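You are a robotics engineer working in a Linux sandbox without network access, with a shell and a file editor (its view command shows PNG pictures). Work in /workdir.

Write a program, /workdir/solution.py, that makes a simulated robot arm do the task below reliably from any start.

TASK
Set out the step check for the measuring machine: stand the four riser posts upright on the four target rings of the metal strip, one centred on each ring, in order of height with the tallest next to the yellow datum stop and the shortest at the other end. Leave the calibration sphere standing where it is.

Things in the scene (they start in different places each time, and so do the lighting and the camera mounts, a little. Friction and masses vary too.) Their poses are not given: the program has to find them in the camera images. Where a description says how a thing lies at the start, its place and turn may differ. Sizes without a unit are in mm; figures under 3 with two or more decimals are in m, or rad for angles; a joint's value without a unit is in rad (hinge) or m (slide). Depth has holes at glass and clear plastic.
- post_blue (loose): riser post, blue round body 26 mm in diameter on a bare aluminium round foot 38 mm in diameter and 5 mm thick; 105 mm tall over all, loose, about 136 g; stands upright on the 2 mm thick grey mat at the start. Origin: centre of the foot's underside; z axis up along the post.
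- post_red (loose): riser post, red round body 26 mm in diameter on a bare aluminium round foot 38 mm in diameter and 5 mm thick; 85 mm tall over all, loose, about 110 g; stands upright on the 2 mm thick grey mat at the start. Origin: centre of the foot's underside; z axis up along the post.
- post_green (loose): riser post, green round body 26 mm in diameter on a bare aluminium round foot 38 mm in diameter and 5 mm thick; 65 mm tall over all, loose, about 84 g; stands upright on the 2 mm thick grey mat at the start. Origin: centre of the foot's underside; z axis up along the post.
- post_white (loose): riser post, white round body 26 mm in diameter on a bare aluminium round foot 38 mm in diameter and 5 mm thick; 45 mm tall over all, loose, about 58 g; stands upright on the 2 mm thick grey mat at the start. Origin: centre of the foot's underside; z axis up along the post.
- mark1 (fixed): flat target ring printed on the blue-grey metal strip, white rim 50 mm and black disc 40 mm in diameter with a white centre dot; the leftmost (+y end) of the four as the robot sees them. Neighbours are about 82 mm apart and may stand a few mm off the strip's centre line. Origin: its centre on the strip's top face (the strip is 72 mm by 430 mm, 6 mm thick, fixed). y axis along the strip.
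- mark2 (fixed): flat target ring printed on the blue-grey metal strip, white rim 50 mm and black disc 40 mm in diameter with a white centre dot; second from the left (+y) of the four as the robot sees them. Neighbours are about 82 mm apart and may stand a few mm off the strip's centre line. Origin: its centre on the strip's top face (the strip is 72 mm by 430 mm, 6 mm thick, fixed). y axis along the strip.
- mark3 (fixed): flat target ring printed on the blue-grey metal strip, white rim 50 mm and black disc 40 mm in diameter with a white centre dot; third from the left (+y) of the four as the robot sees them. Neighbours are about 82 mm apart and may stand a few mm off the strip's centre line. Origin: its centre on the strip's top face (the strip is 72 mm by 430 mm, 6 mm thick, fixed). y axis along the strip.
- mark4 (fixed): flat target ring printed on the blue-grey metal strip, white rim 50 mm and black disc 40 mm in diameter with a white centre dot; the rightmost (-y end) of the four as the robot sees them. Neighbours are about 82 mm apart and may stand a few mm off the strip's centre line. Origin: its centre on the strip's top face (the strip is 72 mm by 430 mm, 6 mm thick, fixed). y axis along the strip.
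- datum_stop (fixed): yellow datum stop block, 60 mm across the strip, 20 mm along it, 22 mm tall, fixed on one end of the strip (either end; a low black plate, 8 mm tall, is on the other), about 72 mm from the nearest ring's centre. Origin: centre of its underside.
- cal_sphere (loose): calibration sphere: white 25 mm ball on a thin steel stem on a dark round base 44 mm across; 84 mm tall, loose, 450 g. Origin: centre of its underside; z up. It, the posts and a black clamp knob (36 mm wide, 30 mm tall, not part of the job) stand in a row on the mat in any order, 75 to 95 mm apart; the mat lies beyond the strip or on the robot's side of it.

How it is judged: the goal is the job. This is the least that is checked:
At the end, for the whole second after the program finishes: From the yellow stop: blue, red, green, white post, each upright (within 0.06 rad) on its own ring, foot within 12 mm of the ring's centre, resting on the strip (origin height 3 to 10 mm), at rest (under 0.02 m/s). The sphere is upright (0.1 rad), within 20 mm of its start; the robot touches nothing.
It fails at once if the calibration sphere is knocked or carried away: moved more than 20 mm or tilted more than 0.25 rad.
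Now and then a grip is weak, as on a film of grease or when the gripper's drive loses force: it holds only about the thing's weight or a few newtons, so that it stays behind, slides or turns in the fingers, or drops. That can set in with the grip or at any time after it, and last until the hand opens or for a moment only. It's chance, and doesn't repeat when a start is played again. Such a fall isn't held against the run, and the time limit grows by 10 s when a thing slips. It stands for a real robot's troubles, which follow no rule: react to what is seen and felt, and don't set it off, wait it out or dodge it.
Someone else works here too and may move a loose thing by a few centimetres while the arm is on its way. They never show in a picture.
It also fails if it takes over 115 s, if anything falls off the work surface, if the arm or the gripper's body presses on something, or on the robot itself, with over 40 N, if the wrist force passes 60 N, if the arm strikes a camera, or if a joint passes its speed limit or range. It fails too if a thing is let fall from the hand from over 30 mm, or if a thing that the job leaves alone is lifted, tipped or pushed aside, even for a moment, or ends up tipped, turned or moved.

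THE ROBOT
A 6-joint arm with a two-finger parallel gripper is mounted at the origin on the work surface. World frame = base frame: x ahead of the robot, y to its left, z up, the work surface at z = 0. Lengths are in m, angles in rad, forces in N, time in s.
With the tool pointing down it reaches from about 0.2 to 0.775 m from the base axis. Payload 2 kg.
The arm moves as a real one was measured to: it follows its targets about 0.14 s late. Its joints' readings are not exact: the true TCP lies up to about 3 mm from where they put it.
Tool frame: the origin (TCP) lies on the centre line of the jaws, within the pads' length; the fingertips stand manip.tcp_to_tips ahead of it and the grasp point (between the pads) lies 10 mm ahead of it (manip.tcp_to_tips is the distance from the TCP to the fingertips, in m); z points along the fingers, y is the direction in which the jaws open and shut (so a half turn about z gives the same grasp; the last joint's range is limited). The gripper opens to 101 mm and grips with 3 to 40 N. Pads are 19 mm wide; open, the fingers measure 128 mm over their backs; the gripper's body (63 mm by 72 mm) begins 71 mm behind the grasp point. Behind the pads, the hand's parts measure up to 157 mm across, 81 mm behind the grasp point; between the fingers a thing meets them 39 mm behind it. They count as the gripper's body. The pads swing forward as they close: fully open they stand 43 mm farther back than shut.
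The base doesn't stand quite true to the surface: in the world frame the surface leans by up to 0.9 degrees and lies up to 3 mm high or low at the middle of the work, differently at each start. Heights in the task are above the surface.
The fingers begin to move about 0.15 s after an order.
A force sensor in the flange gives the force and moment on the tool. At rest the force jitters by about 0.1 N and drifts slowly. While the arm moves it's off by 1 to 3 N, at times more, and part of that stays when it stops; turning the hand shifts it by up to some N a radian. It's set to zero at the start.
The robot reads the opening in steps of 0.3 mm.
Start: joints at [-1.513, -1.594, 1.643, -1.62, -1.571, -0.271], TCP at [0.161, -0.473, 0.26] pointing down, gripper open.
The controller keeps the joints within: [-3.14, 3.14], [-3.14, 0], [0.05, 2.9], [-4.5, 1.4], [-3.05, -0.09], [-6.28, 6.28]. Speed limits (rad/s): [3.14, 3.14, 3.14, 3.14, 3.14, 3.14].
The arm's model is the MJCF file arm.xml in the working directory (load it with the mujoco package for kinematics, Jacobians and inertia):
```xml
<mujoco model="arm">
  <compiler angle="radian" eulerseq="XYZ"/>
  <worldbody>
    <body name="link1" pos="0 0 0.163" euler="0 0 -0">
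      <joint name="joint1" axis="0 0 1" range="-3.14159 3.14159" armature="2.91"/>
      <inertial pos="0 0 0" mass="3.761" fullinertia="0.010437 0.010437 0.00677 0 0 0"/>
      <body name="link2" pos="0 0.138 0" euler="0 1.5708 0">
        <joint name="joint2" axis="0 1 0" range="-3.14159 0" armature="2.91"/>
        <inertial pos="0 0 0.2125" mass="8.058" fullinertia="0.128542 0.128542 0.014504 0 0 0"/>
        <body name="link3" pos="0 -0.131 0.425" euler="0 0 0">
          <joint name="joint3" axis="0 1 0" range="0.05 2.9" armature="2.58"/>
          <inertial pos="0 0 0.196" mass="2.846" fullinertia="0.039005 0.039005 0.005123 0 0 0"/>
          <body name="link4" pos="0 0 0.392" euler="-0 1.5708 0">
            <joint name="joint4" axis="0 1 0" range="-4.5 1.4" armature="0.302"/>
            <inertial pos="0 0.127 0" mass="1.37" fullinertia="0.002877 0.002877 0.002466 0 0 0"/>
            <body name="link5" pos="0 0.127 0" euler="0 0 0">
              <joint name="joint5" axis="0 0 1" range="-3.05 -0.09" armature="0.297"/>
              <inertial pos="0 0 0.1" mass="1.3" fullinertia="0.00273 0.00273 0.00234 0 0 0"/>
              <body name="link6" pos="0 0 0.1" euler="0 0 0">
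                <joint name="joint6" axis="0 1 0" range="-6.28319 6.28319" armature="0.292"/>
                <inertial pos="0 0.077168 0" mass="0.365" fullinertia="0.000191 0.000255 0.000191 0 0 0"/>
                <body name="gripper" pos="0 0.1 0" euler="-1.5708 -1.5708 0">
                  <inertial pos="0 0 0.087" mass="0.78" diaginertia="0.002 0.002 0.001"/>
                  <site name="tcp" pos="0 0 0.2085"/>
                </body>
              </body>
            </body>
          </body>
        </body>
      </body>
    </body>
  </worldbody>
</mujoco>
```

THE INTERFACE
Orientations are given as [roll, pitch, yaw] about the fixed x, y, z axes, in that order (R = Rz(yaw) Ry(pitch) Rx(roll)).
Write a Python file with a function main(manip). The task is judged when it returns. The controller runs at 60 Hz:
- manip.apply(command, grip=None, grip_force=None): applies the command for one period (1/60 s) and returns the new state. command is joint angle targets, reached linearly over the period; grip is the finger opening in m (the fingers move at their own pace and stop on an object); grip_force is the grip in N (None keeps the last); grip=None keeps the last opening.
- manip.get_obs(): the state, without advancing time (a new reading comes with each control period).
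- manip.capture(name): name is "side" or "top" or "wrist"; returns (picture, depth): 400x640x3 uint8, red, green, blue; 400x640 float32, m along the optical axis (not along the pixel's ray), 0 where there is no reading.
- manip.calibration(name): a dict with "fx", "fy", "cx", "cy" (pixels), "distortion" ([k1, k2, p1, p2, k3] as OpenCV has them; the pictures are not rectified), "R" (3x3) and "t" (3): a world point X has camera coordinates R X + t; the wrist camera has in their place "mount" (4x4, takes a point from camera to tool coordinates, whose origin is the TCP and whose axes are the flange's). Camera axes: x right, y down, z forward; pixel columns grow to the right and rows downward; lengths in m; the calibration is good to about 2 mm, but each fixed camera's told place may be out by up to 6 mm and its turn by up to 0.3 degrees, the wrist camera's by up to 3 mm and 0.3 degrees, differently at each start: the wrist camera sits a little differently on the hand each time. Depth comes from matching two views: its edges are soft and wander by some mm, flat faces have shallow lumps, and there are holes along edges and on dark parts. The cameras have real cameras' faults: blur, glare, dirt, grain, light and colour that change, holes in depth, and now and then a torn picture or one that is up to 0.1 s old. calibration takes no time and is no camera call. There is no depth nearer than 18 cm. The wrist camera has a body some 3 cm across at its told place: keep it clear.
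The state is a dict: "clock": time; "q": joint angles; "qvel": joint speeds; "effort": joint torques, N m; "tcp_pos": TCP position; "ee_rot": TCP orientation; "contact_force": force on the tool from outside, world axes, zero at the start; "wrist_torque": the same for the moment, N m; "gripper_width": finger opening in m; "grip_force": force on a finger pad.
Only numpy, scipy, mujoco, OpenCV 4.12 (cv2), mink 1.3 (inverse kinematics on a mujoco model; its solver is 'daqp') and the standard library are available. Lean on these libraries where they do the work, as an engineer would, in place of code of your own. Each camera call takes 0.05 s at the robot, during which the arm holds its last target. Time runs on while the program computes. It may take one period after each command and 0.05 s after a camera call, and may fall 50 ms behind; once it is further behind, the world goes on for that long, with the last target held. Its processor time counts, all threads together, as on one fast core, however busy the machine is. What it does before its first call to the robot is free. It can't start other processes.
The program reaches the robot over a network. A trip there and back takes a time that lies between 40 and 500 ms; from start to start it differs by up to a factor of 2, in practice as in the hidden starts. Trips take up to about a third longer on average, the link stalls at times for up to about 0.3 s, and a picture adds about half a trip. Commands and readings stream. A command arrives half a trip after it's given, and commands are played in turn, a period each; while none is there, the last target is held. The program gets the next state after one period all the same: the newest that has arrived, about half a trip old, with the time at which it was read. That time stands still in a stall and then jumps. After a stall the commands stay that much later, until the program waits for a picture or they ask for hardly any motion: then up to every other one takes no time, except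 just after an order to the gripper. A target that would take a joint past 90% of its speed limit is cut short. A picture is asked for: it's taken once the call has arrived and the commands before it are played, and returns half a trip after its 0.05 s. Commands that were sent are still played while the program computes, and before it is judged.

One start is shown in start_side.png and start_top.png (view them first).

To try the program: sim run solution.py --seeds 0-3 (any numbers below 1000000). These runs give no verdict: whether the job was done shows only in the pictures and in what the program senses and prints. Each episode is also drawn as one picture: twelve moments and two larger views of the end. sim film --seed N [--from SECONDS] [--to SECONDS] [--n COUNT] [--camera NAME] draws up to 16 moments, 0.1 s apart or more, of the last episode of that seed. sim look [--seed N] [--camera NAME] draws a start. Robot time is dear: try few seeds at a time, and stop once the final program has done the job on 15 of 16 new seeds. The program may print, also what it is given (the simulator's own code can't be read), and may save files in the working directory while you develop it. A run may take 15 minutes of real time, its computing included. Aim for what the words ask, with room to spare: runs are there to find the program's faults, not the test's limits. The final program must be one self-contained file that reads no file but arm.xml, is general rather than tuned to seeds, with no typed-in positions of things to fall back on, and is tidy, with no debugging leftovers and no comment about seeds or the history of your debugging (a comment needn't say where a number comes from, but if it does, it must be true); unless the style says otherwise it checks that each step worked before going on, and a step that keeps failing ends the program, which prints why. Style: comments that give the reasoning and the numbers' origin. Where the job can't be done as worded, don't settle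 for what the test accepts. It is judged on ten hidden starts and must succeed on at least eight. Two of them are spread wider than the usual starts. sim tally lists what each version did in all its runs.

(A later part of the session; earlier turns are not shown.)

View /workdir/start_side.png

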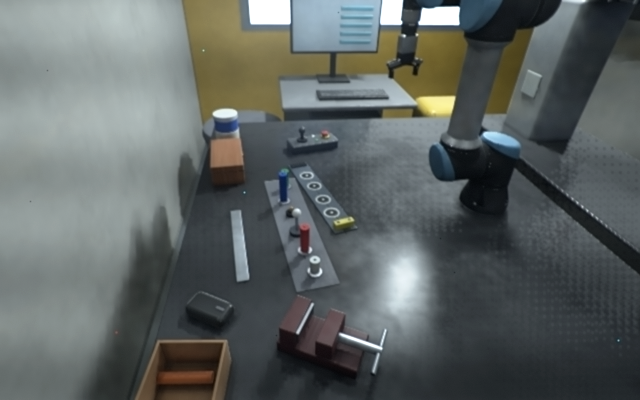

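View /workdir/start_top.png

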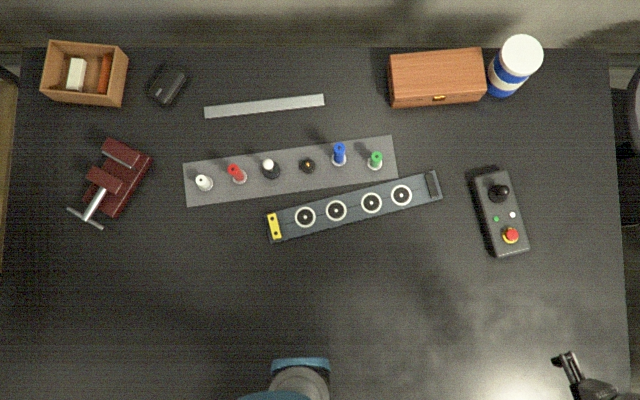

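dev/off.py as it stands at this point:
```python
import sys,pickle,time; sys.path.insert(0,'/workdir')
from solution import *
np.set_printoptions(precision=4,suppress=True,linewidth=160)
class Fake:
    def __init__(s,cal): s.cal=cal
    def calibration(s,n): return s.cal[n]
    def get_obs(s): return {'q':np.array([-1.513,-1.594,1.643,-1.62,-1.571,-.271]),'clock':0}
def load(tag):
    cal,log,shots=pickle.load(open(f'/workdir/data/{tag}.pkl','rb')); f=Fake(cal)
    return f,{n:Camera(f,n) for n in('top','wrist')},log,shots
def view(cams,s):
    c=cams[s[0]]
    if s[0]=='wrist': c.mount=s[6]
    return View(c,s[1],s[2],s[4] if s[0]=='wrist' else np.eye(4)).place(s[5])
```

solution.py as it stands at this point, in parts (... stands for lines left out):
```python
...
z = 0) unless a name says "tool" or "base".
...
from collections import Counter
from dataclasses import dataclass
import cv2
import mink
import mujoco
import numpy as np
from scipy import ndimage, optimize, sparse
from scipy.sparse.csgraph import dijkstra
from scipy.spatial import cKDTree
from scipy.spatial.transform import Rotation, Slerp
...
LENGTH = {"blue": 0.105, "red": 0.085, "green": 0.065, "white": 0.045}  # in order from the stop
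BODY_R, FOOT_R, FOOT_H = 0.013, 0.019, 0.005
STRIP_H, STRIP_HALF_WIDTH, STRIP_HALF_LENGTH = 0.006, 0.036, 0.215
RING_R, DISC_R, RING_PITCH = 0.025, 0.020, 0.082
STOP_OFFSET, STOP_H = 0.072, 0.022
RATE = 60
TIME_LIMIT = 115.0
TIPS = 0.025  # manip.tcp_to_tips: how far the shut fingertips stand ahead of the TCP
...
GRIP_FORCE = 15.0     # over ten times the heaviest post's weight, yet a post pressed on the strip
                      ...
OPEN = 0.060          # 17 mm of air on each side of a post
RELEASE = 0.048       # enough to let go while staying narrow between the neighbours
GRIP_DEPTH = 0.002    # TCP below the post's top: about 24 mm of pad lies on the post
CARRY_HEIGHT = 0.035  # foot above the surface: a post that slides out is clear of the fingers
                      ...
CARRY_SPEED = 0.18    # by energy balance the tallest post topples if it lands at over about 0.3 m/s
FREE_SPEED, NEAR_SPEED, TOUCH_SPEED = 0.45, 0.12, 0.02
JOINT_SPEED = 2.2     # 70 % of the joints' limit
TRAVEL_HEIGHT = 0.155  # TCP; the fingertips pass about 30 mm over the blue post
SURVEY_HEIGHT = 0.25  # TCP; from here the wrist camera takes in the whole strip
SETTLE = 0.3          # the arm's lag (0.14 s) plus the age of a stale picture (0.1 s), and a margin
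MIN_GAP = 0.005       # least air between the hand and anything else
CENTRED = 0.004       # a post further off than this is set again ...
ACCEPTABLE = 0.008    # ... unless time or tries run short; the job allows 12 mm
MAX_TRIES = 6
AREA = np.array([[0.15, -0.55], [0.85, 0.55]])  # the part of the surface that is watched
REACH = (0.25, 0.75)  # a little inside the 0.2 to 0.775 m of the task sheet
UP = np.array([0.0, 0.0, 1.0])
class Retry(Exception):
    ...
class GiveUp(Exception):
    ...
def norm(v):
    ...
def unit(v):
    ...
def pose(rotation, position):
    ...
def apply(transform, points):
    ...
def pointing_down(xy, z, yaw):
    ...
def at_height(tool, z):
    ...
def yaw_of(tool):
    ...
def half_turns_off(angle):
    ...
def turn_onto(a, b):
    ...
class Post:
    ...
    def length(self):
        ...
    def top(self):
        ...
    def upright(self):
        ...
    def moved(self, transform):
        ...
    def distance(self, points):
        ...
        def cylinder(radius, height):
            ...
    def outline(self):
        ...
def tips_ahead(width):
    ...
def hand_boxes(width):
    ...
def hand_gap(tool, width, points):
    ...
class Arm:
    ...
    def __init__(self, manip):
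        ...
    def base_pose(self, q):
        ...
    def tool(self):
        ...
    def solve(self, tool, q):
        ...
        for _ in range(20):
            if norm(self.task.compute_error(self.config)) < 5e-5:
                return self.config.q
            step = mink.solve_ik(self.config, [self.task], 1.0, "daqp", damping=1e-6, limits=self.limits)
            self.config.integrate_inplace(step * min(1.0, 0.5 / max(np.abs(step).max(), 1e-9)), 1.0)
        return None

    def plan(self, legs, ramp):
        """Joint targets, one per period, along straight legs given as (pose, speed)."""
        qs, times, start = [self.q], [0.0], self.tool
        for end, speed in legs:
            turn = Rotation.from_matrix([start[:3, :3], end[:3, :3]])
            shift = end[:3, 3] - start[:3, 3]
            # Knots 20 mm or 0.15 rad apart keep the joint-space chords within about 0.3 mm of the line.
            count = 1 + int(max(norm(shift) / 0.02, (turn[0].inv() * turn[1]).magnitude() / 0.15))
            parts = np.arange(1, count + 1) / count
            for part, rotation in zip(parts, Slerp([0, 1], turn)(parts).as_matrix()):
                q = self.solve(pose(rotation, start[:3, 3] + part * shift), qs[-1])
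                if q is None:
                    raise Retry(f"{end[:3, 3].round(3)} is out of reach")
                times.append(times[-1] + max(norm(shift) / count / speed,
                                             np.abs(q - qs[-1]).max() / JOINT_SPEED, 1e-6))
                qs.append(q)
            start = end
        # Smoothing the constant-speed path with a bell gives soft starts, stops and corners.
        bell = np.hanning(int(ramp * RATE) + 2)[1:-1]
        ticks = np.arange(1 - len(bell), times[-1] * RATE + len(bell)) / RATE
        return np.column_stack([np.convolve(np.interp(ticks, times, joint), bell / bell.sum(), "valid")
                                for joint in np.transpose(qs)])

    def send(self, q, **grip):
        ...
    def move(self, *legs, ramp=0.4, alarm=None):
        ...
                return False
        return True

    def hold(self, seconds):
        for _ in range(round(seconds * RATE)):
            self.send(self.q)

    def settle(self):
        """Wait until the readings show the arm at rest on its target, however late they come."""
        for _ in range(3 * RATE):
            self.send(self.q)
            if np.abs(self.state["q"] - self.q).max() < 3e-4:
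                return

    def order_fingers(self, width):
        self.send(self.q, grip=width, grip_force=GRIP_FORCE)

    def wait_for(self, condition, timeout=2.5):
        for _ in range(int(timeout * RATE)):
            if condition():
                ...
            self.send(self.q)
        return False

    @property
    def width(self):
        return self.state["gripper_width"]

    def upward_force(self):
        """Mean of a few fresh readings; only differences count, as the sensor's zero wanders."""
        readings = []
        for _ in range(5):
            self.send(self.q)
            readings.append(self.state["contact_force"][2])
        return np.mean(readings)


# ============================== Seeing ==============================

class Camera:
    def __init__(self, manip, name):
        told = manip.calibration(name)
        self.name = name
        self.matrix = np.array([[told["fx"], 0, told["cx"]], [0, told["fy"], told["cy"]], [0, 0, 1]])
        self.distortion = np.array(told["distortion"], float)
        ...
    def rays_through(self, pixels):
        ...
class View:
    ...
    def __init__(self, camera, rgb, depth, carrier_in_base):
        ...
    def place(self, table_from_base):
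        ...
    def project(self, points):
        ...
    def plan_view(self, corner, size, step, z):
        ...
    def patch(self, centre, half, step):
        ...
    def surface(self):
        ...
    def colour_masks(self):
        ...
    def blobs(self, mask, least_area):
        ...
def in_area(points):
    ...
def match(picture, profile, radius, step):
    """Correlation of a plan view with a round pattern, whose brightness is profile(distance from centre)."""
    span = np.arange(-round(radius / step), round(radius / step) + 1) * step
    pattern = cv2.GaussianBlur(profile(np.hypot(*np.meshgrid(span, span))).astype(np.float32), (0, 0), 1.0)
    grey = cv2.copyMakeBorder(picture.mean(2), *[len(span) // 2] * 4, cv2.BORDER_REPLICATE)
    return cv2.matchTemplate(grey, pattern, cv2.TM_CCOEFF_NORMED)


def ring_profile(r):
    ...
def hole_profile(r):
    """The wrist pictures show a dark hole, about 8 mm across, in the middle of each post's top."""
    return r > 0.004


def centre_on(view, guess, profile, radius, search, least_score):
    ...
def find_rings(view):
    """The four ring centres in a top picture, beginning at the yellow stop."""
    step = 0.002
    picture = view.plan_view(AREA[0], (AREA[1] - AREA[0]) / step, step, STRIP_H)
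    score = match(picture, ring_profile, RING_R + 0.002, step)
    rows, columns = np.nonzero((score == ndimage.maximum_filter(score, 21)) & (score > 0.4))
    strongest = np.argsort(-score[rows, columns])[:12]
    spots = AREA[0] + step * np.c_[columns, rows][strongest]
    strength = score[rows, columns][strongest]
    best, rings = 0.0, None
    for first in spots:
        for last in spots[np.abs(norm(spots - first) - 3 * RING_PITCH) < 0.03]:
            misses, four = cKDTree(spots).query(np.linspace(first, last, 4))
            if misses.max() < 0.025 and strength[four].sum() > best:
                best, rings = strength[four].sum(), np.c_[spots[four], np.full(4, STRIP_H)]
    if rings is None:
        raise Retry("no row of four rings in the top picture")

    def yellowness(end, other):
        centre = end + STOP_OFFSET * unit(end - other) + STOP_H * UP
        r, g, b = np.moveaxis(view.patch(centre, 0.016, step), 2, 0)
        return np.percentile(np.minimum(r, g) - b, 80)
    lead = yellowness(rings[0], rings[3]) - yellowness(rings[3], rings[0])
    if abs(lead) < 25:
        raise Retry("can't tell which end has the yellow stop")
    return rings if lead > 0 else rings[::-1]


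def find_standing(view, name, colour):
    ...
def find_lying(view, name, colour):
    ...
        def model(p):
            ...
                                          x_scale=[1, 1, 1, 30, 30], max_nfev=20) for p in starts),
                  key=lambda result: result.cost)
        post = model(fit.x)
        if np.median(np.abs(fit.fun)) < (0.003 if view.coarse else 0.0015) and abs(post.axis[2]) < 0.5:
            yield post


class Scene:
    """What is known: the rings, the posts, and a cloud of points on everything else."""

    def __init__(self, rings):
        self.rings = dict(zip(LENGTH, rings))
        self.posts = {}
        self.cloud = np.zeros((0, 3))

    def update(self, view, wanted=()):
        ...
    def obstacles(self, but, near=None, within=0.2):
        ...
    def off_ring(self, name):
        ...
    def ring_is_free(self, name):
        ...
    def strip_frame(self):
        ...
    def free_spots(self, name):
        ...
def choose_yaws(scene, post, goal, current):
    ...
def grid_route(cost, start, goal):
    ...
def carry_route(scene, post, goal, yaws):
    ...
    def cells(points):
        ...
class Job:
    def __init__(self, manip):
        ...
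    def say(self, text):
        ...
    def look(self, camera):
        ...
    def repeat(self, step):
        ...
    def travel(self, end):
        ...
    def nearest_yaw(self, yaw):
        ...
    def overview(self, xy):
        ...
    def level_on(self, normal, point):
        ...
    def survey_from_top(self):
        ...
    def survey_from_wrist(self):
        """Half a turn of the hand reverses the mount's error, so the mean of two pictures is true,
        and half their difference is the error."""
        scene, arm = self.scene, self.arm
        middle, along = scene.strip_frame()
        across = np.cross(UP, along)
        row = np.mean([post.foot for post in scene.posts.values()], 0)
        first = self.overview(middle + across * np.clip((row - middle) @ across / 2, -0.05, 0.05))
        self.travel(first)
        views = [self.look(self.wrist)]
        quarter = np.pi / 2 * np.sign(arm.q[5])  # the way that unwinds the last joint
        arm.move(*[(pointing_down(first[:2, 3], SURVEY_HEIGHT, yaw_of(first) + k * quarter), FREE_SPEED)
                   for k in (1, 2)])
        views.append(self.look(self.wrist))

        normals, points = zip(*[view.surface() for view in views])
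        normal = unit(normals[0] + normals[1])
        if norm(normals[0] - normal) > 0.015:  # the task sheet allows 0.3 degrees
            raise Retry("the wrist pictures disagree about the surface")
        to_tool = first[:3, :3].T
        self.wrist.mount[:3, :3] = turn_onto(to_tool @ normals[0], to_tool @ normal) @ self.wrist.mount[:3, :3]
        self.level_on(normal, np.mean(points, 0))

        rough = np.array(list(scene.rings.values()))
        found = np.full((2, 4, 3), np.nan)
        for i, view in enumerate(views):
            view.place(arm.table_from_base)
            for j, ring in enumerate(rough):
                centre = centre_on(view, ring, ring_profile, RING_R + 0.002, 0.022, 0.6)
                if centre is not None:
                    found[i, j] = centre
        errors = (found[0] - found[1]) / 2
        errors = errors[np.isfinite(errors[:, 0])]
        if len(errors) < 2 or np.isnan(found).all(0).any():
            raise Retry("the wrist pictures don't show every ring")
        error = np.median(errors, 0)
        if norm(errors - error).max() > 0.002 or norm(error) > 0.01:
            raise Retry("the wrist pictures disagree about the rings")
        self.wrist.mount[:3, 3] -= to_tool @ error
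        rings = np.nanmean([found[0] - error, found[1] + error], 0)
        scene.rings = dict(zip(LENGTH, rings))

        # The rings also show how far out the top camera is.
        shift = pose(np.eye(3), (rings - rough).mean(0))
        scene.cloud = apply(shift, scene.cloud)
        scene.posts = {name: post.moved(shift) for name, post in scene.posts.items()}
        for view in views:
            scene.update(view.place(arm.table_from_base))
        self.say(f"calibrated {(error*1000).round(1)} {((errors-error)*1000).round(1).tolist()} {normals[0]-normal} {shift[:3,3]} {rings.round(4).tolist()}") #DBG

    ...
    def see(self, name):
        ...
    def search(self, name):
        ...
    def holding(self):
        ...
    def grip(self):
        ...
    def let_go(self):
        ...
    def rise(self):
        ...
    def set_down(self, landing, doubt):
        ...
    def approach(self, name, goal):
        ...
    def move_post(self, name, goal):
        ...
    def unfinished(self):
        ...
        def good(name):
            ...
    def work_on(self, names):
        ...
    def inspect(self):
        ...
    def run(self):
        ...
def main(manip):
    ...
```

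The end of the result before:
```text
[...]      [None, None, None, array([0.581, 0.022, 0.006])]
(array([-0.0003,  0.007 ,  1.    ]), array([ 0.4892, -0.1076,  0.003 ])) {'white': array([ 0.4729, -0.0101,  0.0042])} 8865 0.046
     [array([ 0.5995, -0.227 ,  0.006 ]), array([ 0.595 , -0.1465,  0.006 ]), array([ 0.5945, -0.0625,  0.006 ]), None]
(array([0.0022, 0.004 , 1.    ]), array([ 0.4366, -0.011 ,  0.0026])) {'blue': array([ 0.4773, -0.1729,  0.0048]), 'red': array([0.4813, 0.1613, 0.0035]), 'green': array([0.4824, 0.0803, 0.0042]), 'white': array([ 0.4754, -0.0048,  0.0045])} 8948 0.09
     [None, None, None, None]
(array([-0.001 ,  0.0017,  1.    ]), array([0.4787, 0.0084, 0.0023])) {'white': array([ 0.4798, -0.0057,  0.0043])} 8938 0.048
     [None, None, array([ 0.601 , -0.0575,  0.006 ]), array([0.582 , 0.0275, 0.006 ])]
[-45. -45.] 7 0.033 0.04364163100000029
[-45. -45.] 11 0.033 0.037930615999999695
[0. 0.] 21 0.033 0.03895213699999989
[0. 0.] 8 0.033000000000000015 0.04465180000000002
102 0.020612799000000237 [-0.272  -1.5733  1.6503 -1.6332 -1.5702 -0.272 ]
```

```bash
cd /workdir; python3 - <<'EOF'
s=open('solution.py').read()
s=s.replace("""        rings = np.nanmean([found[0] - error, found[1] + error], 0)
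        scene.rings = dict(zip(LENGTH, rings))
""","""        rings = np.nanmean([found[0] - error, found[1] + error], 0)

        # An error in the last joint's reading turns both pictures alike about the tool's axis.
        # The top camera has the strip's direction to 0.3 degrees.
        twist = Rotation.align_vectors(np.vstack([rough - rough.mean(0), UP]),
                                       np.vstack([rings - rings.mean(0), UP]))[0].as_matrix()
        self.wrist.mount = pose(to_tool @ twist @ to_tool.T, np.zeros(3)) @ self.wrist.mount
        rings = first[:3, 3] + (rings - first[:3, 3]) @ twist.T
        scene.rings = dict(zip(LENGTH, rings))
""")
s=s.replace("RING_R + 0.002, 0.022, 0.6)","RING_R + 0.002, 0.028, 0.6)")
s=s.replace('''{shift[:3,3]} {rings''','''{shift[:3,3]} twist {twist[1,0]:.4f} {rings''')
s=s.replace("""        raise Retry("no row of four rings in the top picture")
""","""        raise Retry("no row of four rings in the top picture")
    rings = np.array([centre_on(view, ring, ring_profile, RING_R + 0.002, 0.003, -1) for ring in rings])
""")
open('solution.py','w').write(s)
EOF
cat > dev/go.sh <<'EOF'
#!/bin/bash
cat solution.py $2 dev/wrap.py > dev/rec.py; sim run dev/rec.py --seeds $1
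EOF
chmod +x dev/go.sh; dev/go.sh 1-2
```

```text
seed 1: ran (45.5 s, 0.09 s of it while the program computed)
  peaks (forces smoothed over 0.04 s; joint_speed as a share of its limit): {'wrist_N': 4.81, 'joint_speed': 0.7}
  printed:
      4.8 s  calibrated [-2.  2.  0.] [[0.0, -0.2, 0.0], [0.0, 0.0, 0.0], [0.0, -0.0, 0.0], [-0.3, 0.0, 0.0]] [ 2.62830077e-03 -1.94138622e-04 -1.18907295e-06] [ 5.93975367e-03 -1.02556451e-02  5.20417043e-18] twist -0.0275 [[0.5964, -0.226, 0.006], [0.5946, -0.1462, 0.006], [0.5964, -0.0632, 0.006], [0.5799, 0.0218, 0.006]]
      6.1 s  saw white [ 0.4771 -0.0077  0.0018] moved [-0.6  0.2  0.1]
      7.2 s  saw white [ 0.4773 -0.0077  0.0017] moved [ 0.2 -0.  -0.1]
      8.6 s  grip 0.0254 13.2
      9.7 s  level 0.035 n 8 yaws [-131. -131.]
     15.6 s  below 0.0010 force 5.9 grip 13.9
     17.5 s  white set, 0.4 mm off its ring's centre
     18.6 s  saw green [0.4868 0.0779 0.0016] moved [-0.   0.1  0.3]
     20.1 s  green: it doesn't stand where it did
     23.4 s  saw green [0.4867 0.0778 0.0016] moved [-0.4 -0.2 -0.5]
     24.9 s  green: it doesn't stand where it did
     28.2 s  saw green [0.4866 0.0778 0.0016] moved [-0.2 -0.3 -0.5]
     29.7 s  green: it doesn't stand where it did
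     33.0 s  saw green [0.487  0.0776 0.0016] moved [ 0.3  0.  -0.3]
     34.5 s  green: it doesn't stand where it did
     37.7 s  saw green [0.487  0.0774 0.0016] moved [ 0.2 -0.6 -0.3]
     39.3 s  green: it doesn't stand where it did
     42.5 s  saw green [0.4868 0.0775 0.0016] moved [ 0.1 -0.2 -0.5]
     44.1 s  green: it doesn't stand where it did
    STOPPED the green post failed 6 times; last: it doesn't stand where it did
    saved 76749e34
seed 2: ran (60.27 s, 0.26 s of it while the program computed)
  peaks (forces smoothed over 0.04 s; joint_speed as a share of its limit): {'wrist_N': 26.83, 'joint_speed': 0.7}
  printed:
      4.6 s  calibrated [-3.3  1.8  0. ] [[0.3, 0.0, 0.0], [0.0, 0.0, 0.0], [0.0, 0.0, 0.0], [0.0, -0.3, 0.0]] [ 2.84101964e-03  2.50093703e-03 -1.43633144e-05] [-5.47245068e-03 -2.02634184e-03  3.29597460e-17] twist -0.0231 [[0.3705, -0.2333, 0.006], [0.4078, -0.1642, 0.006], [0.4445, -0.09, 0.006], [0.4818, -0.0151, 0.006]]
      6.3 s  saw white [0.6231 0.1706 0.0013] moved [1.6 0.8 0.8]
      7.5 s  saw white [0.6229 0.1701 0.0015] moved [-0.2 -0.5  0.2]
      8.7 s  grip 0.0254 13.6
      9.8 s  level 0.035 n 13 yaws [138. 138.]
     16.4 s  below 0.0010 force 20.5 grip 15.5
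     18.2 s  white set, 1.3 mm off its ring's centre
     19.6 s  saw green [ 0.6351 -0.1676  0.0018] moved [2.5 1.5 2.7]
     20.6 s  saw green [ 0.6344 -0.1673  0.002 ] moved [-0.7  0.3  0.2]
     21.9 s  grip 0.0254 13.7
     23.0 s  level 0.035 n 13 yaws [138. 138.]
     29.4 s  below 0.0010 force 25.5 grip 15.9
     31.1 s  green set, 1.4 mm off its ring's centre
     32.4 s  saw red [ 0.631  -0.0815  0.0017] moved [-0.6 -0.5 -0.8]
     33.3 s  saw red [ 0.6305 -0.0813  0.0017] moved [-0.6  0.2 -0. ]
     34.6 s  grip 0.0254 13.6
     35.7 s  level 0.035 n 15 yaws [138. 138.]
     42.4 s  below 0.0010 force 24.9 grip 15.8
     44.2 s  red set, 1.1 mm off its ring's centre
     45.6 s  saw blue [0.6331 0.0028 0.0018] moved [-0.   0.2 -0.1]
     46.5 s  saw blue [0.633  0.0026 0.0017] moved [-0.1 -0.2 -0.1]
     47.8 s  grip 0.0254 13.8
     48.9 s  level 0.035 n 21 yaws [138. 138.]
     56.2 s  below 0.0010 force 27.0 grip 16.2
     57.7 s  blue set, 1.1 mm off its ring's centre
     58.9 s  done; off centre: blue 1.6 mm, red 1.7 mm, green 1.6 mm, white 0.9 mm
    saved 7ba23a6c
seed 1 drawn, picture: /workdir/pics/film_3_1.png
seed 2 drawn, picture: /workdir/pics/film_3_2.png
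2 run
```

```bash
cd /workdir; cat > dev/sheet.py <<'EOF'
from off import *
f,cams,log,shots=load(sys.argv[1]); idx=[int(a) for a in sys.argv[2:]]
print([(i,s[0][0],round(s[3]['clock'],1),round(s[3]['gripper_width']*1000)) for i,s in enumerate(shots)])
def dv(dp):
    c=cv2.applyColorMap(np.clip((dp-.17)/.2*255,0,255).astype(np.uint8),cv2.COLORMAP_TURBO); c[dp==0]=0; return c
if idx: cv2.imwrite('m.png',np.vstack([np.hstack([shots[i][1][...,::-1],dv(shots[i][2])]) for i in idx]))
EOF
python3 dev/sheet.py 76749e34 5 6 9 10; cp m.png m2.png; python3 dev/sheet.py 7ba23a6c 10 15 20 21
python3 - <<'EOF'
import sys; sys.path.insert(0,'dev')
from off import *
f,cams,log,shots=load('7ba23a6c')
for l in log[::6]:
    if 27<l[2]['clock']<30.5 or 21<l[2]['clock']<22.5: print(round(l[2]['clock'],2),(l[0]-l[2]['q'])*1000,l[2]['tcp_pos'][2].round(4),l[2]['contact_force'].round(1),round(l[2]['grip_force'],1),l[2]['gripper_width'])
EOF
```

View /workdir/m2.png

View /workdir/m.png

```text
[(0, 't', 0.4, 101), (1, 'w', 2.5, 101), (2, 'w', 4.8, 101), (3, 'w', 6.1, 60), (4, 'w', 7.2, 60), (5, 'w', 9.7, 25), (6, 'w', 11.2, 25), (7, 'w', 17.5, 60), (8, 'w', 18.6, 60), (9, 'w', 19.7, 60), (10, 'w', 20.1, 60), (11, 'w', 22.1, 60), (12, 'w', 23.4, 60), (13, 'w', 24.5, 60), (14, 'w', 24.9, 60), (15, 'w', 26.9, 60), (16, 'w', 28.2, 60), (17, 'w', 29.3, 60), (18, 'w', 29.7, 60), (19, 'w', 31.7, 60), (20, 'w', 33.0, 60), (21, 'w', 34.0, 60), (22, 'w', 34.5, 60), (23, 'w', 36.5, 60), (24, 'w', 37.7, 60), (25, 'w', 38.8, 60), (26, 'w', 39.3, 60), (27, 'w', 41.3, 60), (28, 'w', 42.5, 60), (29, 'w', 43.6, 60), (30, 'w', 44.1, 60)]
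[(0, 't', 0.5, 101), (1, 'w', 2.3, 101), (2, 'w', 4.6, 101), (3, 'w', 6.3, 60), (4, 'w', 7.5, 60), (5, 'w', 9.8, 25), (6, 'w', 12.0, 25), (7, 'w', 18.2, 60), (8, 'w', 19.6, 60), (9, 'w', 20.6, 60), (10, 'w', 23.0, 25), (11, 'w', 25.0, 25), (12, 'w', 31.1, 60), (13, 'w', 32.4, 60), (14, 'w', 33.3, 60), (15, 'w', 35.7, 25), (16, 'w', 38.0, 25), (17, 'w', 44.2, 60), (18, 'w', 45.6, 60), (19, 'w', 46.5, 60), (20, 'w', 48.9, 25), (21, 'w', 51.8, 25), (22, 'w', 57.7, 60), (23, 'w', 58.9, 60)]
21.08 [  0.3044  17.0608  24.2442 -40.7749  -0.0358   0.2821] 0.0823 [-2.5  0.8  0.6] 0.0 0.059985000000000004
21.18 [  0.1902  11.4702  15.4916 -27.0085   0.0124   0.2039] 0.0723 [-4.2  0.5  0.2] 0.0 0.059985000000000004
21.28 [ 0.0494  3.4995  4.8694 -9.0157  0.0124  0.0631] 0.064 [-3.4  1.3 -0.5] 0.0 0.059985000000000004
21.38 [ 0.0494  0.8715  1.3654 -2.7757 -0.0236  0.0031] 0.0614 [-3.   0.8 -0.2] 0.0 0.059985000000000004
21.48 [ 0.0254  0.1875  0.2854 -0.6277  0.0004 -0.0209] 0.0606 [-3.1  0.4  0. ] 0.0 0.056079000000000004
21.58 [ 0.0254  0.0315  0.0814 -0.1597  0.0364 -0.0209] 0.0605 [-3.2  0.4 -0. ] 0.0 0.043245
21.68 [ 0.0014 -0.0165  0.0094 -0.0517 -0.0356  0.0391] 0.0604 [-3.   0.4  0.2] 0.0 0.030690000000000002
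21.78 [-0.0346  0.1035  0.1294  0.1043 -0.0476  0.0151] 0.0606 [-3.   0.4  1.2] 13.7 0.025389000000000002
21.88 [ 0.0014  0.1275  0.1174  0.1163 -0.0356 -0.0209] 0.0606 [-2.9  0.3  1.5] 13.7 0.025389000000000002
21.98 [-0.0475  0.0906 -0.0058  0.2286 -0.0236 -0.0218] 0.0606 [-2.8  0.4  1.3] 13.7 0.025389000000000002
22.08 [-0.029  -1.5432 -2.1087  3.9415  0.0003  0.0087] 0.0606 [-2.6  0.5  0.9] 13.6 0.025389000000000002
22.18 [-0.0845 -7.5204 -9.7791 16.8825  0.024  -0.1308] 0.061 [-3.3  1.  -0.8] 13.5 0.025389000000000002
22.28 [ -0.1915 -14.4706 -19.4835  33.1192  -0.0007  -0.2858] 0.0644 [-3.2  0.3 -1.1] 13.5 0.025389000000000002
22.38 [ -0.2751 -15.6965 -22.0359  36.9115  -0.0372  -0.3214] 0.0721 [-2.1 -0.3 -0.9] 13.5 0.025389000000000002
22.48 [ -0.1945 -10.2641 -14.9079  24.9999   0.0105  -0.2048] 0.0819 [-3.4  0.1 -1.5] 13.5 0.025389000000000002
27.02 [-0.0761  1.6839  1.3763  0.9305  0.1141  0.0073] 0.0654 [-7.9  1.2 24.7] 15.9 0.025389000000000002
27.12 [-0.0521  1.6839  1.3883  0.9545  0.0901  0.0313] 0.0654 [-7.8  1.3 24.8] 15.9 0.025389000000000002
27.22 [-0.0521  1.7079  1.4603  0.9785  0.0901  0.0313] 0.0654 [-7.8  1.4 24.7] 15.9 0.025389000000000002
27.32 [-0.0761  1.7199  1.4123  0.8585  0.1021 -0.0287] 0.0654 [-7.7  1.3 24.9] 15.9 0.025389000000000002
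27.42 [-0.1001  1.6959  1.3643  0.9185  0.1021 -0.0407] 0.0654 [-8.   1.4 24.7] 15.9 0.025389000000000002
27.52 [-0.0761  1.7079  1.3763  0.9305  0.0901  0.0073] 0.0654 [-7.7  1.4 24.7] 15.9 0.025389000000000002
27.62 [-0.0761  1.7199  1.4123  0.9065  0.0661 -0.0047] 0.0654 [-7.8  1.4 24.9] 15.9 0.025389000000000002
27.72 [-0.0521  1.7319  1.3883  0.9065  0.1381 -0.0167] 0.0654 [-7.8  1.4 25. ] 15.9 0.025389000000000002
27.82 [-0.0641  1.6839  1.4003  0.9305  0.0901  0.0073] 0.0654 [-7.6  1.4 24.8] 15.9 0.025389000000000002
27.91 [-0.0641  1.6839  1.3883  0.8945  0.0661 -0.0167] 0.0654 [-7.9  1.4 25.2] 15.9 0.025389000000000002
28.02 [-0.0881  1.6719  1.4123  0.9185  0.0781 -0.0047] 0.0654 [-7.8  1.5 24.8] 15.9 0.025389000000000002
28.12 [-0.0881  1.7559  1.4363  0.9065  0.1141 -0.0167] 0.0654 [-7.8  1.3 24.7] 15.9 0.025389000000000002
28.22 [-0.0641  1.6239  1.3763  0.9305  0.1021 -0.0287] 0.0653 [-7.9  1.1 24.7] 15.9 0.025389000000000002
28.32 [-0.0641  1.7679  1.3883  0.9065  0.0781  0.0193] 0.0654 [-7.8  1.4 24.9] 15.9 0.025389000000000002
28.36 [-0.1001  1.7679  1.4003  0.8825  0.0661  0.0313] 0.0654 [-7.9  1.4 24.7] 15.9 0.025389000000000002
28.52 [-0.0281  1.7679  1.4003  0.9665  0.0781  0.0073] 0.0654 [-7.7  1.2 24.8] 15.9 0.025389000000000002
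28.62 [-0.0401  1.7559  1.4243  0.9065  0.0661  0.0433] 0.0654 [-7.6  1.3 24.9] 15.9 0.025389000000000002
28.72 [-0.0641  1.7199  1.4003  0.8945  0.0781  0.0073] 0.0654 [-7.7  1.2 24.7] 15.9 0.025389000000000002
28.82 [-0.0881  1.7079  1.4363  0.9185  0.1141 -0.0047] 0.0654 [-7.7  1.4 24.7] 15.9 0.025389000000000002
28.92 [-0.0401  1.7079  1.4363  0.9425  0.0661  0.0073] 0.0654 [-7.8  1.2 24.9] 15.9 0.025389000000000002
29.02 [-0.1121  1.7199  1.3883  0.8825  0.1261 -0.0287] 0.0654 [-8.   1.4 24.8] 15.9 0.025389000000000002
29.11 [-0.0761  1.6959  1.3643  0.9065  0.0541 -0.0047] 0.0654 [-7.7  1.4 24.9] 15.9 0.025389000000000002
29.21 [-0.0881  1.7079  1.4123  0.9065  0.0661 -0.0047] 0.0654 [-7.7  1.4 24.8] 15.9 0.025389000000000002
29.31 [-0.0761  1.6839  1.3883  0.9305  0.1141 -0.0287] 0.0654 [-7.5  1.4 24.8] 15.9 0.025389000000000002
29.42 [-0.0161  1.6959  1.4603  0.9185  0.0901 -0.0167] 0.0654 [-7.8  1.3 24.9] 15.9 0.025389000000000002
29.51 [-0.0521  1.6959  1.4243  0.8945  0.0901  0.0073] 0.0654 [-7.9  1.4 24.8] 15.9 0.025389000000000002
29.62 [-0.0761  1.6959  1.4123  0.9305  0.0901 -0.0287] 0.0654 [-7.6  1.3 24.7] 15.9 0.025389000000000002
29.72 [-0.0401  0.3999  0.0683 -0.0415 -0.0059  0.0073] 0.0641 [-3.6  0.2  0.2] 0.0 0.036828
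29.82 [-0.0165  0.066  -0.0026  0.0633  0.0421 -0.0171] 0.064 [-3.4  0.   0.5] 0.0 0.047709
29.92 [-0.0104 -1.7032 -1.7905  3.4887 -0.006  -0.011 ] 0.0639 [-3.5 -0.1 -0. ] 0.0 0.047988
30.02 [-0.1076 -9.2443 -9.8246 18.8736 -0.0425 -0.1442] 0.0643 [-3.9 -0.5 -0. ] 0.0 0.047988
30.12 [ -0.3126 -20.4594 -22.4709  42.4381   0.0044  -0.3132] 0.0668 [-3.1 -0.1 -0.7] 0.0 0.047988
30.22 [ -0.5259 -29.6016 -35.728   64.7218   0.003   -0.5626] 0.0736 [-3.7  1.2 -1.2] 0.0 0.047988
30.32 [ -0.7402 -36.7524 -50.9749  87.0291  -0.0109  -0.7889] 0.0847 [-2.6  0.  -1.4] 0.0 0.047988
30.42 [ -0.9312 -38.2778 -61.2938  98.9995  -0.0249  -0.8959] 0.1002 [-2.9 -0.  -1.4] 0.0 0.047988
```

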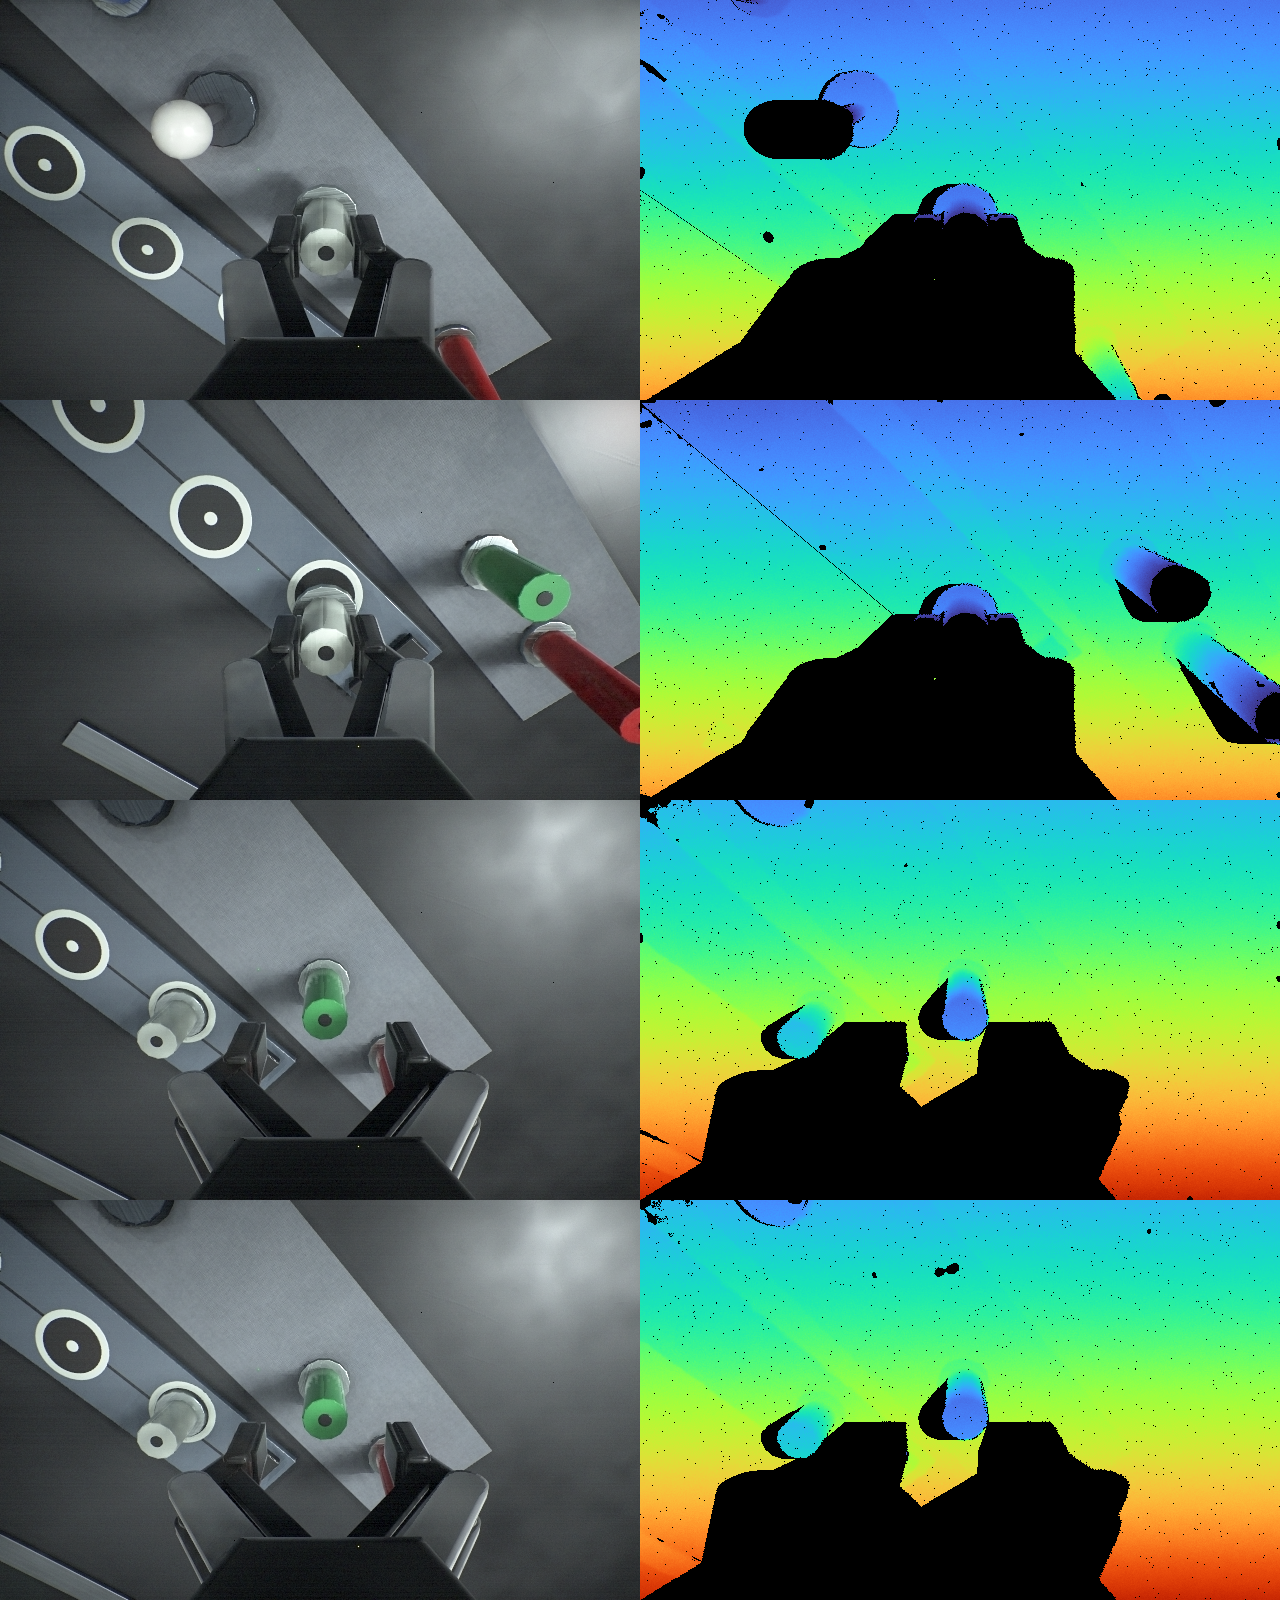

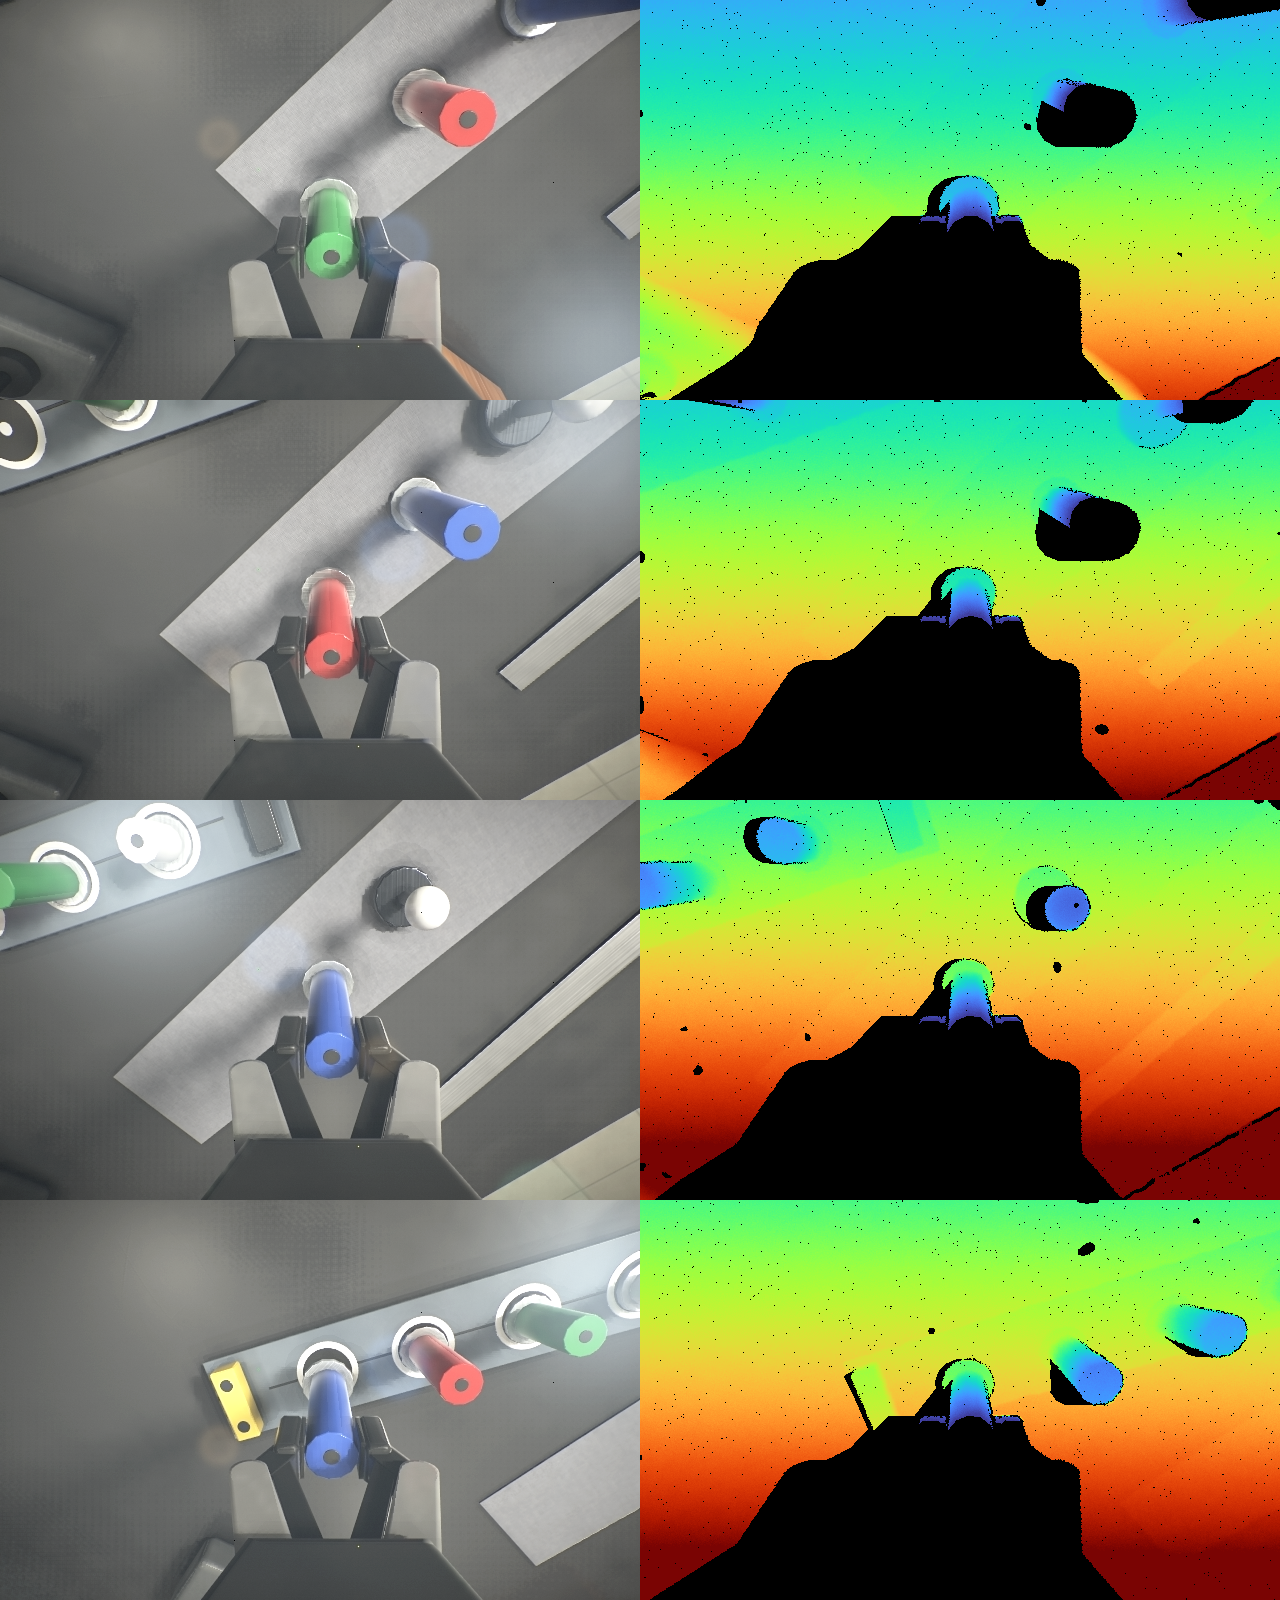

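```bash
cd /workdir; python3 - <<'EOF'
s=open('solution.py').read()
def rep(a,b):
    global s
    assert s.count(a)==1,(s.count(a),a)
    s=s.replace(a,b)
def between(a,b,new):
    global s
    i=s.index(a); j=s.index(b,i); s=s[:i]+new+s[j:]
rep("picture.mean(2), *[","picture.max(2), *[")
rep('''about 8 mm across, in the middle of each post's top."""
    return r > 0.004''','''about 9 mm across, in the middle of each post's top."""
    return r > 0.0045''')
between("    def settle(self):","    def order_fingers","")
between("    def upward_force","\n# ============================== Seeing",'''    def links_clear(self, q, points):
        """Whether wrist and forearm keep off the surface, the points and the hand.  This needs asking
        only when the hand leans; the links are taken to be 60 mm in radius."""
        tool = self.table_from_base @ self.base_pose(q)
        elbow, *wrist = apply(self.table_from_base, np.array(
            [self.config.data.body(f"link{i}").xpos for i in (3, 4, 5, 6)]))
        forearm = np.linspace(elbow, wrist[0], 12)
        links = np.vstack([forearm, wrist])
        return (links[:, 2].min() > 0.09 and hand_gap(tool, OPEN, forearm) > 0.075
                and cKDTree(points).query(links)[0].min() > 0.08)

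''')
rep('''    def plan(self, legs, ramp):
        """Joint targets, one per period, along straight legs given as (pose, speed)."""
''','''    def knots(self, legs):
        """Joint angles and their times along straight legs, each given as (pose, speed)."""
''')
rep('''            start = end
        # Smoothing''','''            start = end
        return qs, times

    def plan(self, legs, ramp):
        """Joint targets, one per period."""
        qs, times = self.knots(legs)
        # Smoothing''')
rep("class Scene:\n",'''def find_held(view, tool, expected):
    """The post's pose in the tool frame, fitted to the depth points on its free end; None if too few.
    The pads leave it three freedoms: sliding along x and z, and turning about y."""
    points = apply(np.linalg.inv(tool), view.points[(view.height > 0.011) & (view.depth < 0.32)].astype(float))
    fingers = (np.abs(points[:, 0]) < 0.016) & (points[:, 2] < TIPS + 0.003)
    points = points[(np.abs(points[:, 1]) < FOOT_R - 0.004) & ~fingers & (expected.distance(points) < 0.035)]
    if len(points) < 100:
        return None
    points = points[::1 + len(points) // 400]

    def model(p):
        turn = Rotation.from_rotvec([0, p[2], 0]).as_matrix()
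        return Post(expected.name, turn @ expected.foot + [p[0], 0, p[1]], turn @ expected.axis)

    def misfit(p):
        # The weak pull towards the expected pose decides only what the points leave open.
        return np.r_[model(p).distance(points), 0.2 * p[:2], 0.004 * p[2]]
    fit = min((optimize.least_squares(misfit, [0, slid, 0], loss="soft_l1", f_scale=0.0007,
                                      x_scale=[1, 1, 30], max_nfev=20) for slid in (0, 0.015)),
              key=lambda result: result.cost)
    return model(fit.x) if np.median(np.abs(fit.fun)) < 0.0015 else None


class Scene:
''')
open('solution.py','w').write(s)
EOF
cat > dev/t1.py <<'EOF'
from off import *
for tag,L in(('76749e34',{5:'white',6:'white'}),('7ba23a6c',{5:'white',6:'white',10:'green',11:'green',15:'red',16:'red',20:'blue',21:'blue'})):
    f,cams,log,shots=load(tag)
    for i,n in L.items():
        s=shots[i]; v=view(cams,s); tool=s[5]@s[4]
        e=Post(n,np.array([0,0,LENGTH[n]-GRIP_DEPTH]),-UP)
        t=time.process_time(); h=find_held(v,tool,e); t=time.process_time()-t
        hole=centre_on(v,apply(tool,e.top),hole_profile,.008,.012,.6)
        P=apply(np.linalg.inv(tool),v.points[(v.depth>0)&(v.depth<.2)].astype(float)); P=P[(abs(P[:,1])>.02)&(abs(P[:,1])<.028)&(abs(P[:,0])<.015)]
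        print(n,(h.foot-e.foot)*1000,h.axis,round(t,3),apply(np.linalg.inv(tool),hole)*1000,'tips',np.percentile(P[:,2],[50,90])*1000,np.median(P[:,0])*1000)
    for i,s in enumerate(shots):
        if s[0]=='wrist' and s[3]['gripper_width']>.05:
            v=view(cams,s); m=v.colour_masks(); print(i,{n:[p.foot for p in find_standing(v,n,m[n])] for n in LENGTH})
EOF
python3 dev/t1.py
```

```text
white [-0.1621  0.     -0.1268] [ 0.0198  0.     -0.9998] 0.036 [ 0.3293  0.3763 -2.    ] tips [17.557  23.7627] 10.23581760736117
white [0.1433 0.     0.052 ] [ 0.0165  0.     -0.9999] 0.033 [ 0. -0. -2.] tips [17.9921 24.9258] 10.131381822605867
1 {'blue': [], 'red': [array([0.4784, 0.1571, 0.0034])], 'green': [array([0.4798, 0.0771, 0.0037])], 'white': [array([ 0.4726, -0.0087,  0.0045])]}
2 {'blue': [array([ 0.4794, -0.1806,  0.0042])], 'red': [], 'green': [array([0.4852, 0.0732, 0.0033])], 'white': [array([ 0.4783, -0.0124,  0.0037])]}
3 {'blue': [], 'red': [], 'green': [], 'white': [array([ 0.4771, -0.0077,  0.0018])]}
4 {'blue': [], 'red': [], 'green': [], 'white': [array([ 0.4773, -0.0077,  0.0017])]}
7 {'blue': [], 'red': [array([0.4881, 0.1578, 0.0012])], 'green': [array([0.4868, 0.0778, 0.0013])], 'white': [array([0.5798, 0.0218, 0.0053])]}
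8 {'blue': [], 'red': [], 'green': [array([0.4868, 0.0779, 0.0016])], 'white': [array([0.58  , 0.0219, 0.0057])]}
9 {'blue': [], 'red': [], 'green': [array([0.4869, 0.0781, 0.0015])], 'white': [array([0.5802, 0.0217, 0.0054])]}
10 {'blue': [], 'red': [], 'green': [array([0.4872, 0.0781, 0.0016])], 'white': [array([0.5798, 0.0217, 0.0055])]}
11 {'blue': [array([ 0.4746, -0.1754,  0.0017])], 'red': [array([0.4883, 0.1579, 0.0016])], 'green': [array([0.4871, 0.078 , 0.002 ])], 'white': []}
12 {'blue': [], 'red': [], 'green': [array([0.4867, 0.0778, 0.0016])], 'white': [array([0.5802, 0.0222, 0.0056])]}
13 {'blue': [], 'red': [], 'green': [array([0.4871, 0.078 , 0.0015])], 'white': [array([0.5798, 0.0216, 0.0055])]}
14 {'blue': [], 'red': [], 'green': [array([0.4869, 0.078 , 0.0016])], 'white': [array([0.5798, 0.0216, 0.0055])]}
15 {'blue': [array([ 0.4742, -0.1754,  0.0017])], 'red': [array([0.4881, 0.1582, 0.0014])], 'green': [array([0.4868, 0.0781, 0.0021])], 'white': []}
16 {'blue': [], 'red': [], 'green': [array([0.4866, 0.0778, 0.0016])], 'white': [array([0.5803, 0.0219, 0.0055])]}
17 {'blue': [], 'red': [], 'green': [array([0.4868, 0.0781, 0.0015])], 'white': [array([0.5802, 0.0216, 0.0054])]}
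18 {'blue': [], 'red': [], 'green': [array([0.4868, 0.0782, 0.0016])], 'white': [array([0.5802, 0.0216, 0.0055])]}
19 {'blue': [array([ 0.4747, -0.1757,  0.0017])], 'red': [array([0.4884, 0.1582, 0.0017])], 'green': [array([0.4868, 0.0776, 0.0019])], 'white': []}
20 {'blue': [], 'red': [], 'green': [array([0.487 , 0.0776, 0.0016])], 'white': [array([0.5801, 0.0218, 0.0057])]}
21 {'blue': [], 'red': [], 'green': [array([0.487 , 0.0779, 0.0016])], 'white': [array([0.5803, 0.0217, 0.0054])]}
22 {'blue': [], 'red': [], 'green': [array([0.4873, 0.078 , 0.0016])], 'white': [array([0.5798, 0.0216, 0.0056])]}
23 {'blue': [array([ 0.4745, -0.1755,  0.0017])], 'red': [array([0.4883, 0.158 , 0.0015])], 'green': [array([0.4868, 0.078 , 0.0019])], 'white': []}
24 {'blue': [], 'red': [], 'green': [array([0.4865, 0.0779, 0.0016])], 'white': [array([0.5803, 0.0219, 0.0056])]}
25 {'blue': [], 'red': [], 'green': [array([0.4872, 0.078 , 0.0016])], 'white': [array([0.5797, 0.0216, 0.0055])]}
26 {'blue': [], 'red': [], 'green': [array([0.4872, 0.0781, 0.0016])], 'white': [array([0.5802, 0.0217, 0.0055])]}
27 {'blue': [array([ 0.4745, -0.1757,  0.0016])], 'red': [array([0.4881, 0.1579, 0.0017])], 'green': [array([0.4867, 0.0777, 0.002 ])], 'white': []}
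28 {'blue': [], 'red': [], 'green': [array([0.4868, 0.0775, 0.0016])], 'white': [array([0.5804, 0.0222, 0.0055])]}
29 {'blue': [], 'red': [], 'green': [array([0.4872, 0.0779, 0.0016])], 'white': [array([0.5799, 0.0217, 0.0055])]}
30 {'blue': [], 'red': [], 'green': [array([0.487 , 0.0779, 0.0016])], 'white': [array([0.5798, 0.0215, 0.0055])]}
white [-0.1692  0.     -0.331 ] [ 0.033   0.     -0.9995] 0.033 [ 0.3714 -0.3348 -2.    ] tips [17.928  22.2676] 10.649270976917368
white [0.2802 0.     0.0931] [ 0.0017  0.     -1.    ] 0.039 [ 0.3714 -0.3348 -2.    ] tips [18.1301 21.3657] 10.395789173948843
green [0.18   0.     0.5787] [-0.006  0.    -1.   ] 0.034 [ 0.3714 -0.3348 -2.    ] tips [17.4967 23.1691] 10.937490438462149
Traceback (most recent call last):
  File "/workdir/dev/t1.py", line 10, in <module>
    print(n,(h.foot-e.foot)*1000,h.axis,round(t,3),apply(np.linalg.inv(tool),hole)*1000,'tips',np.percentile(P[:,2],[50,90])*1000,np.median(P[:,0])*1000)
                                                   ~~~~~^^^^^^^^^^^^^^^^^^^^^^^^^^
  File "/workdir/solution.py", line 80, in apply
    return points @ transform[:3, :3].T + transform[:3, 3]
           ~~~~~~~^~~~~~~~~~~~~~~~~~~~~
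ValueError: matmul: Input operand 0 does not have enough dimensions (has 0, gufunc core with signature (n?,k),(k,m?)->(n?,m?) requires 1)
```

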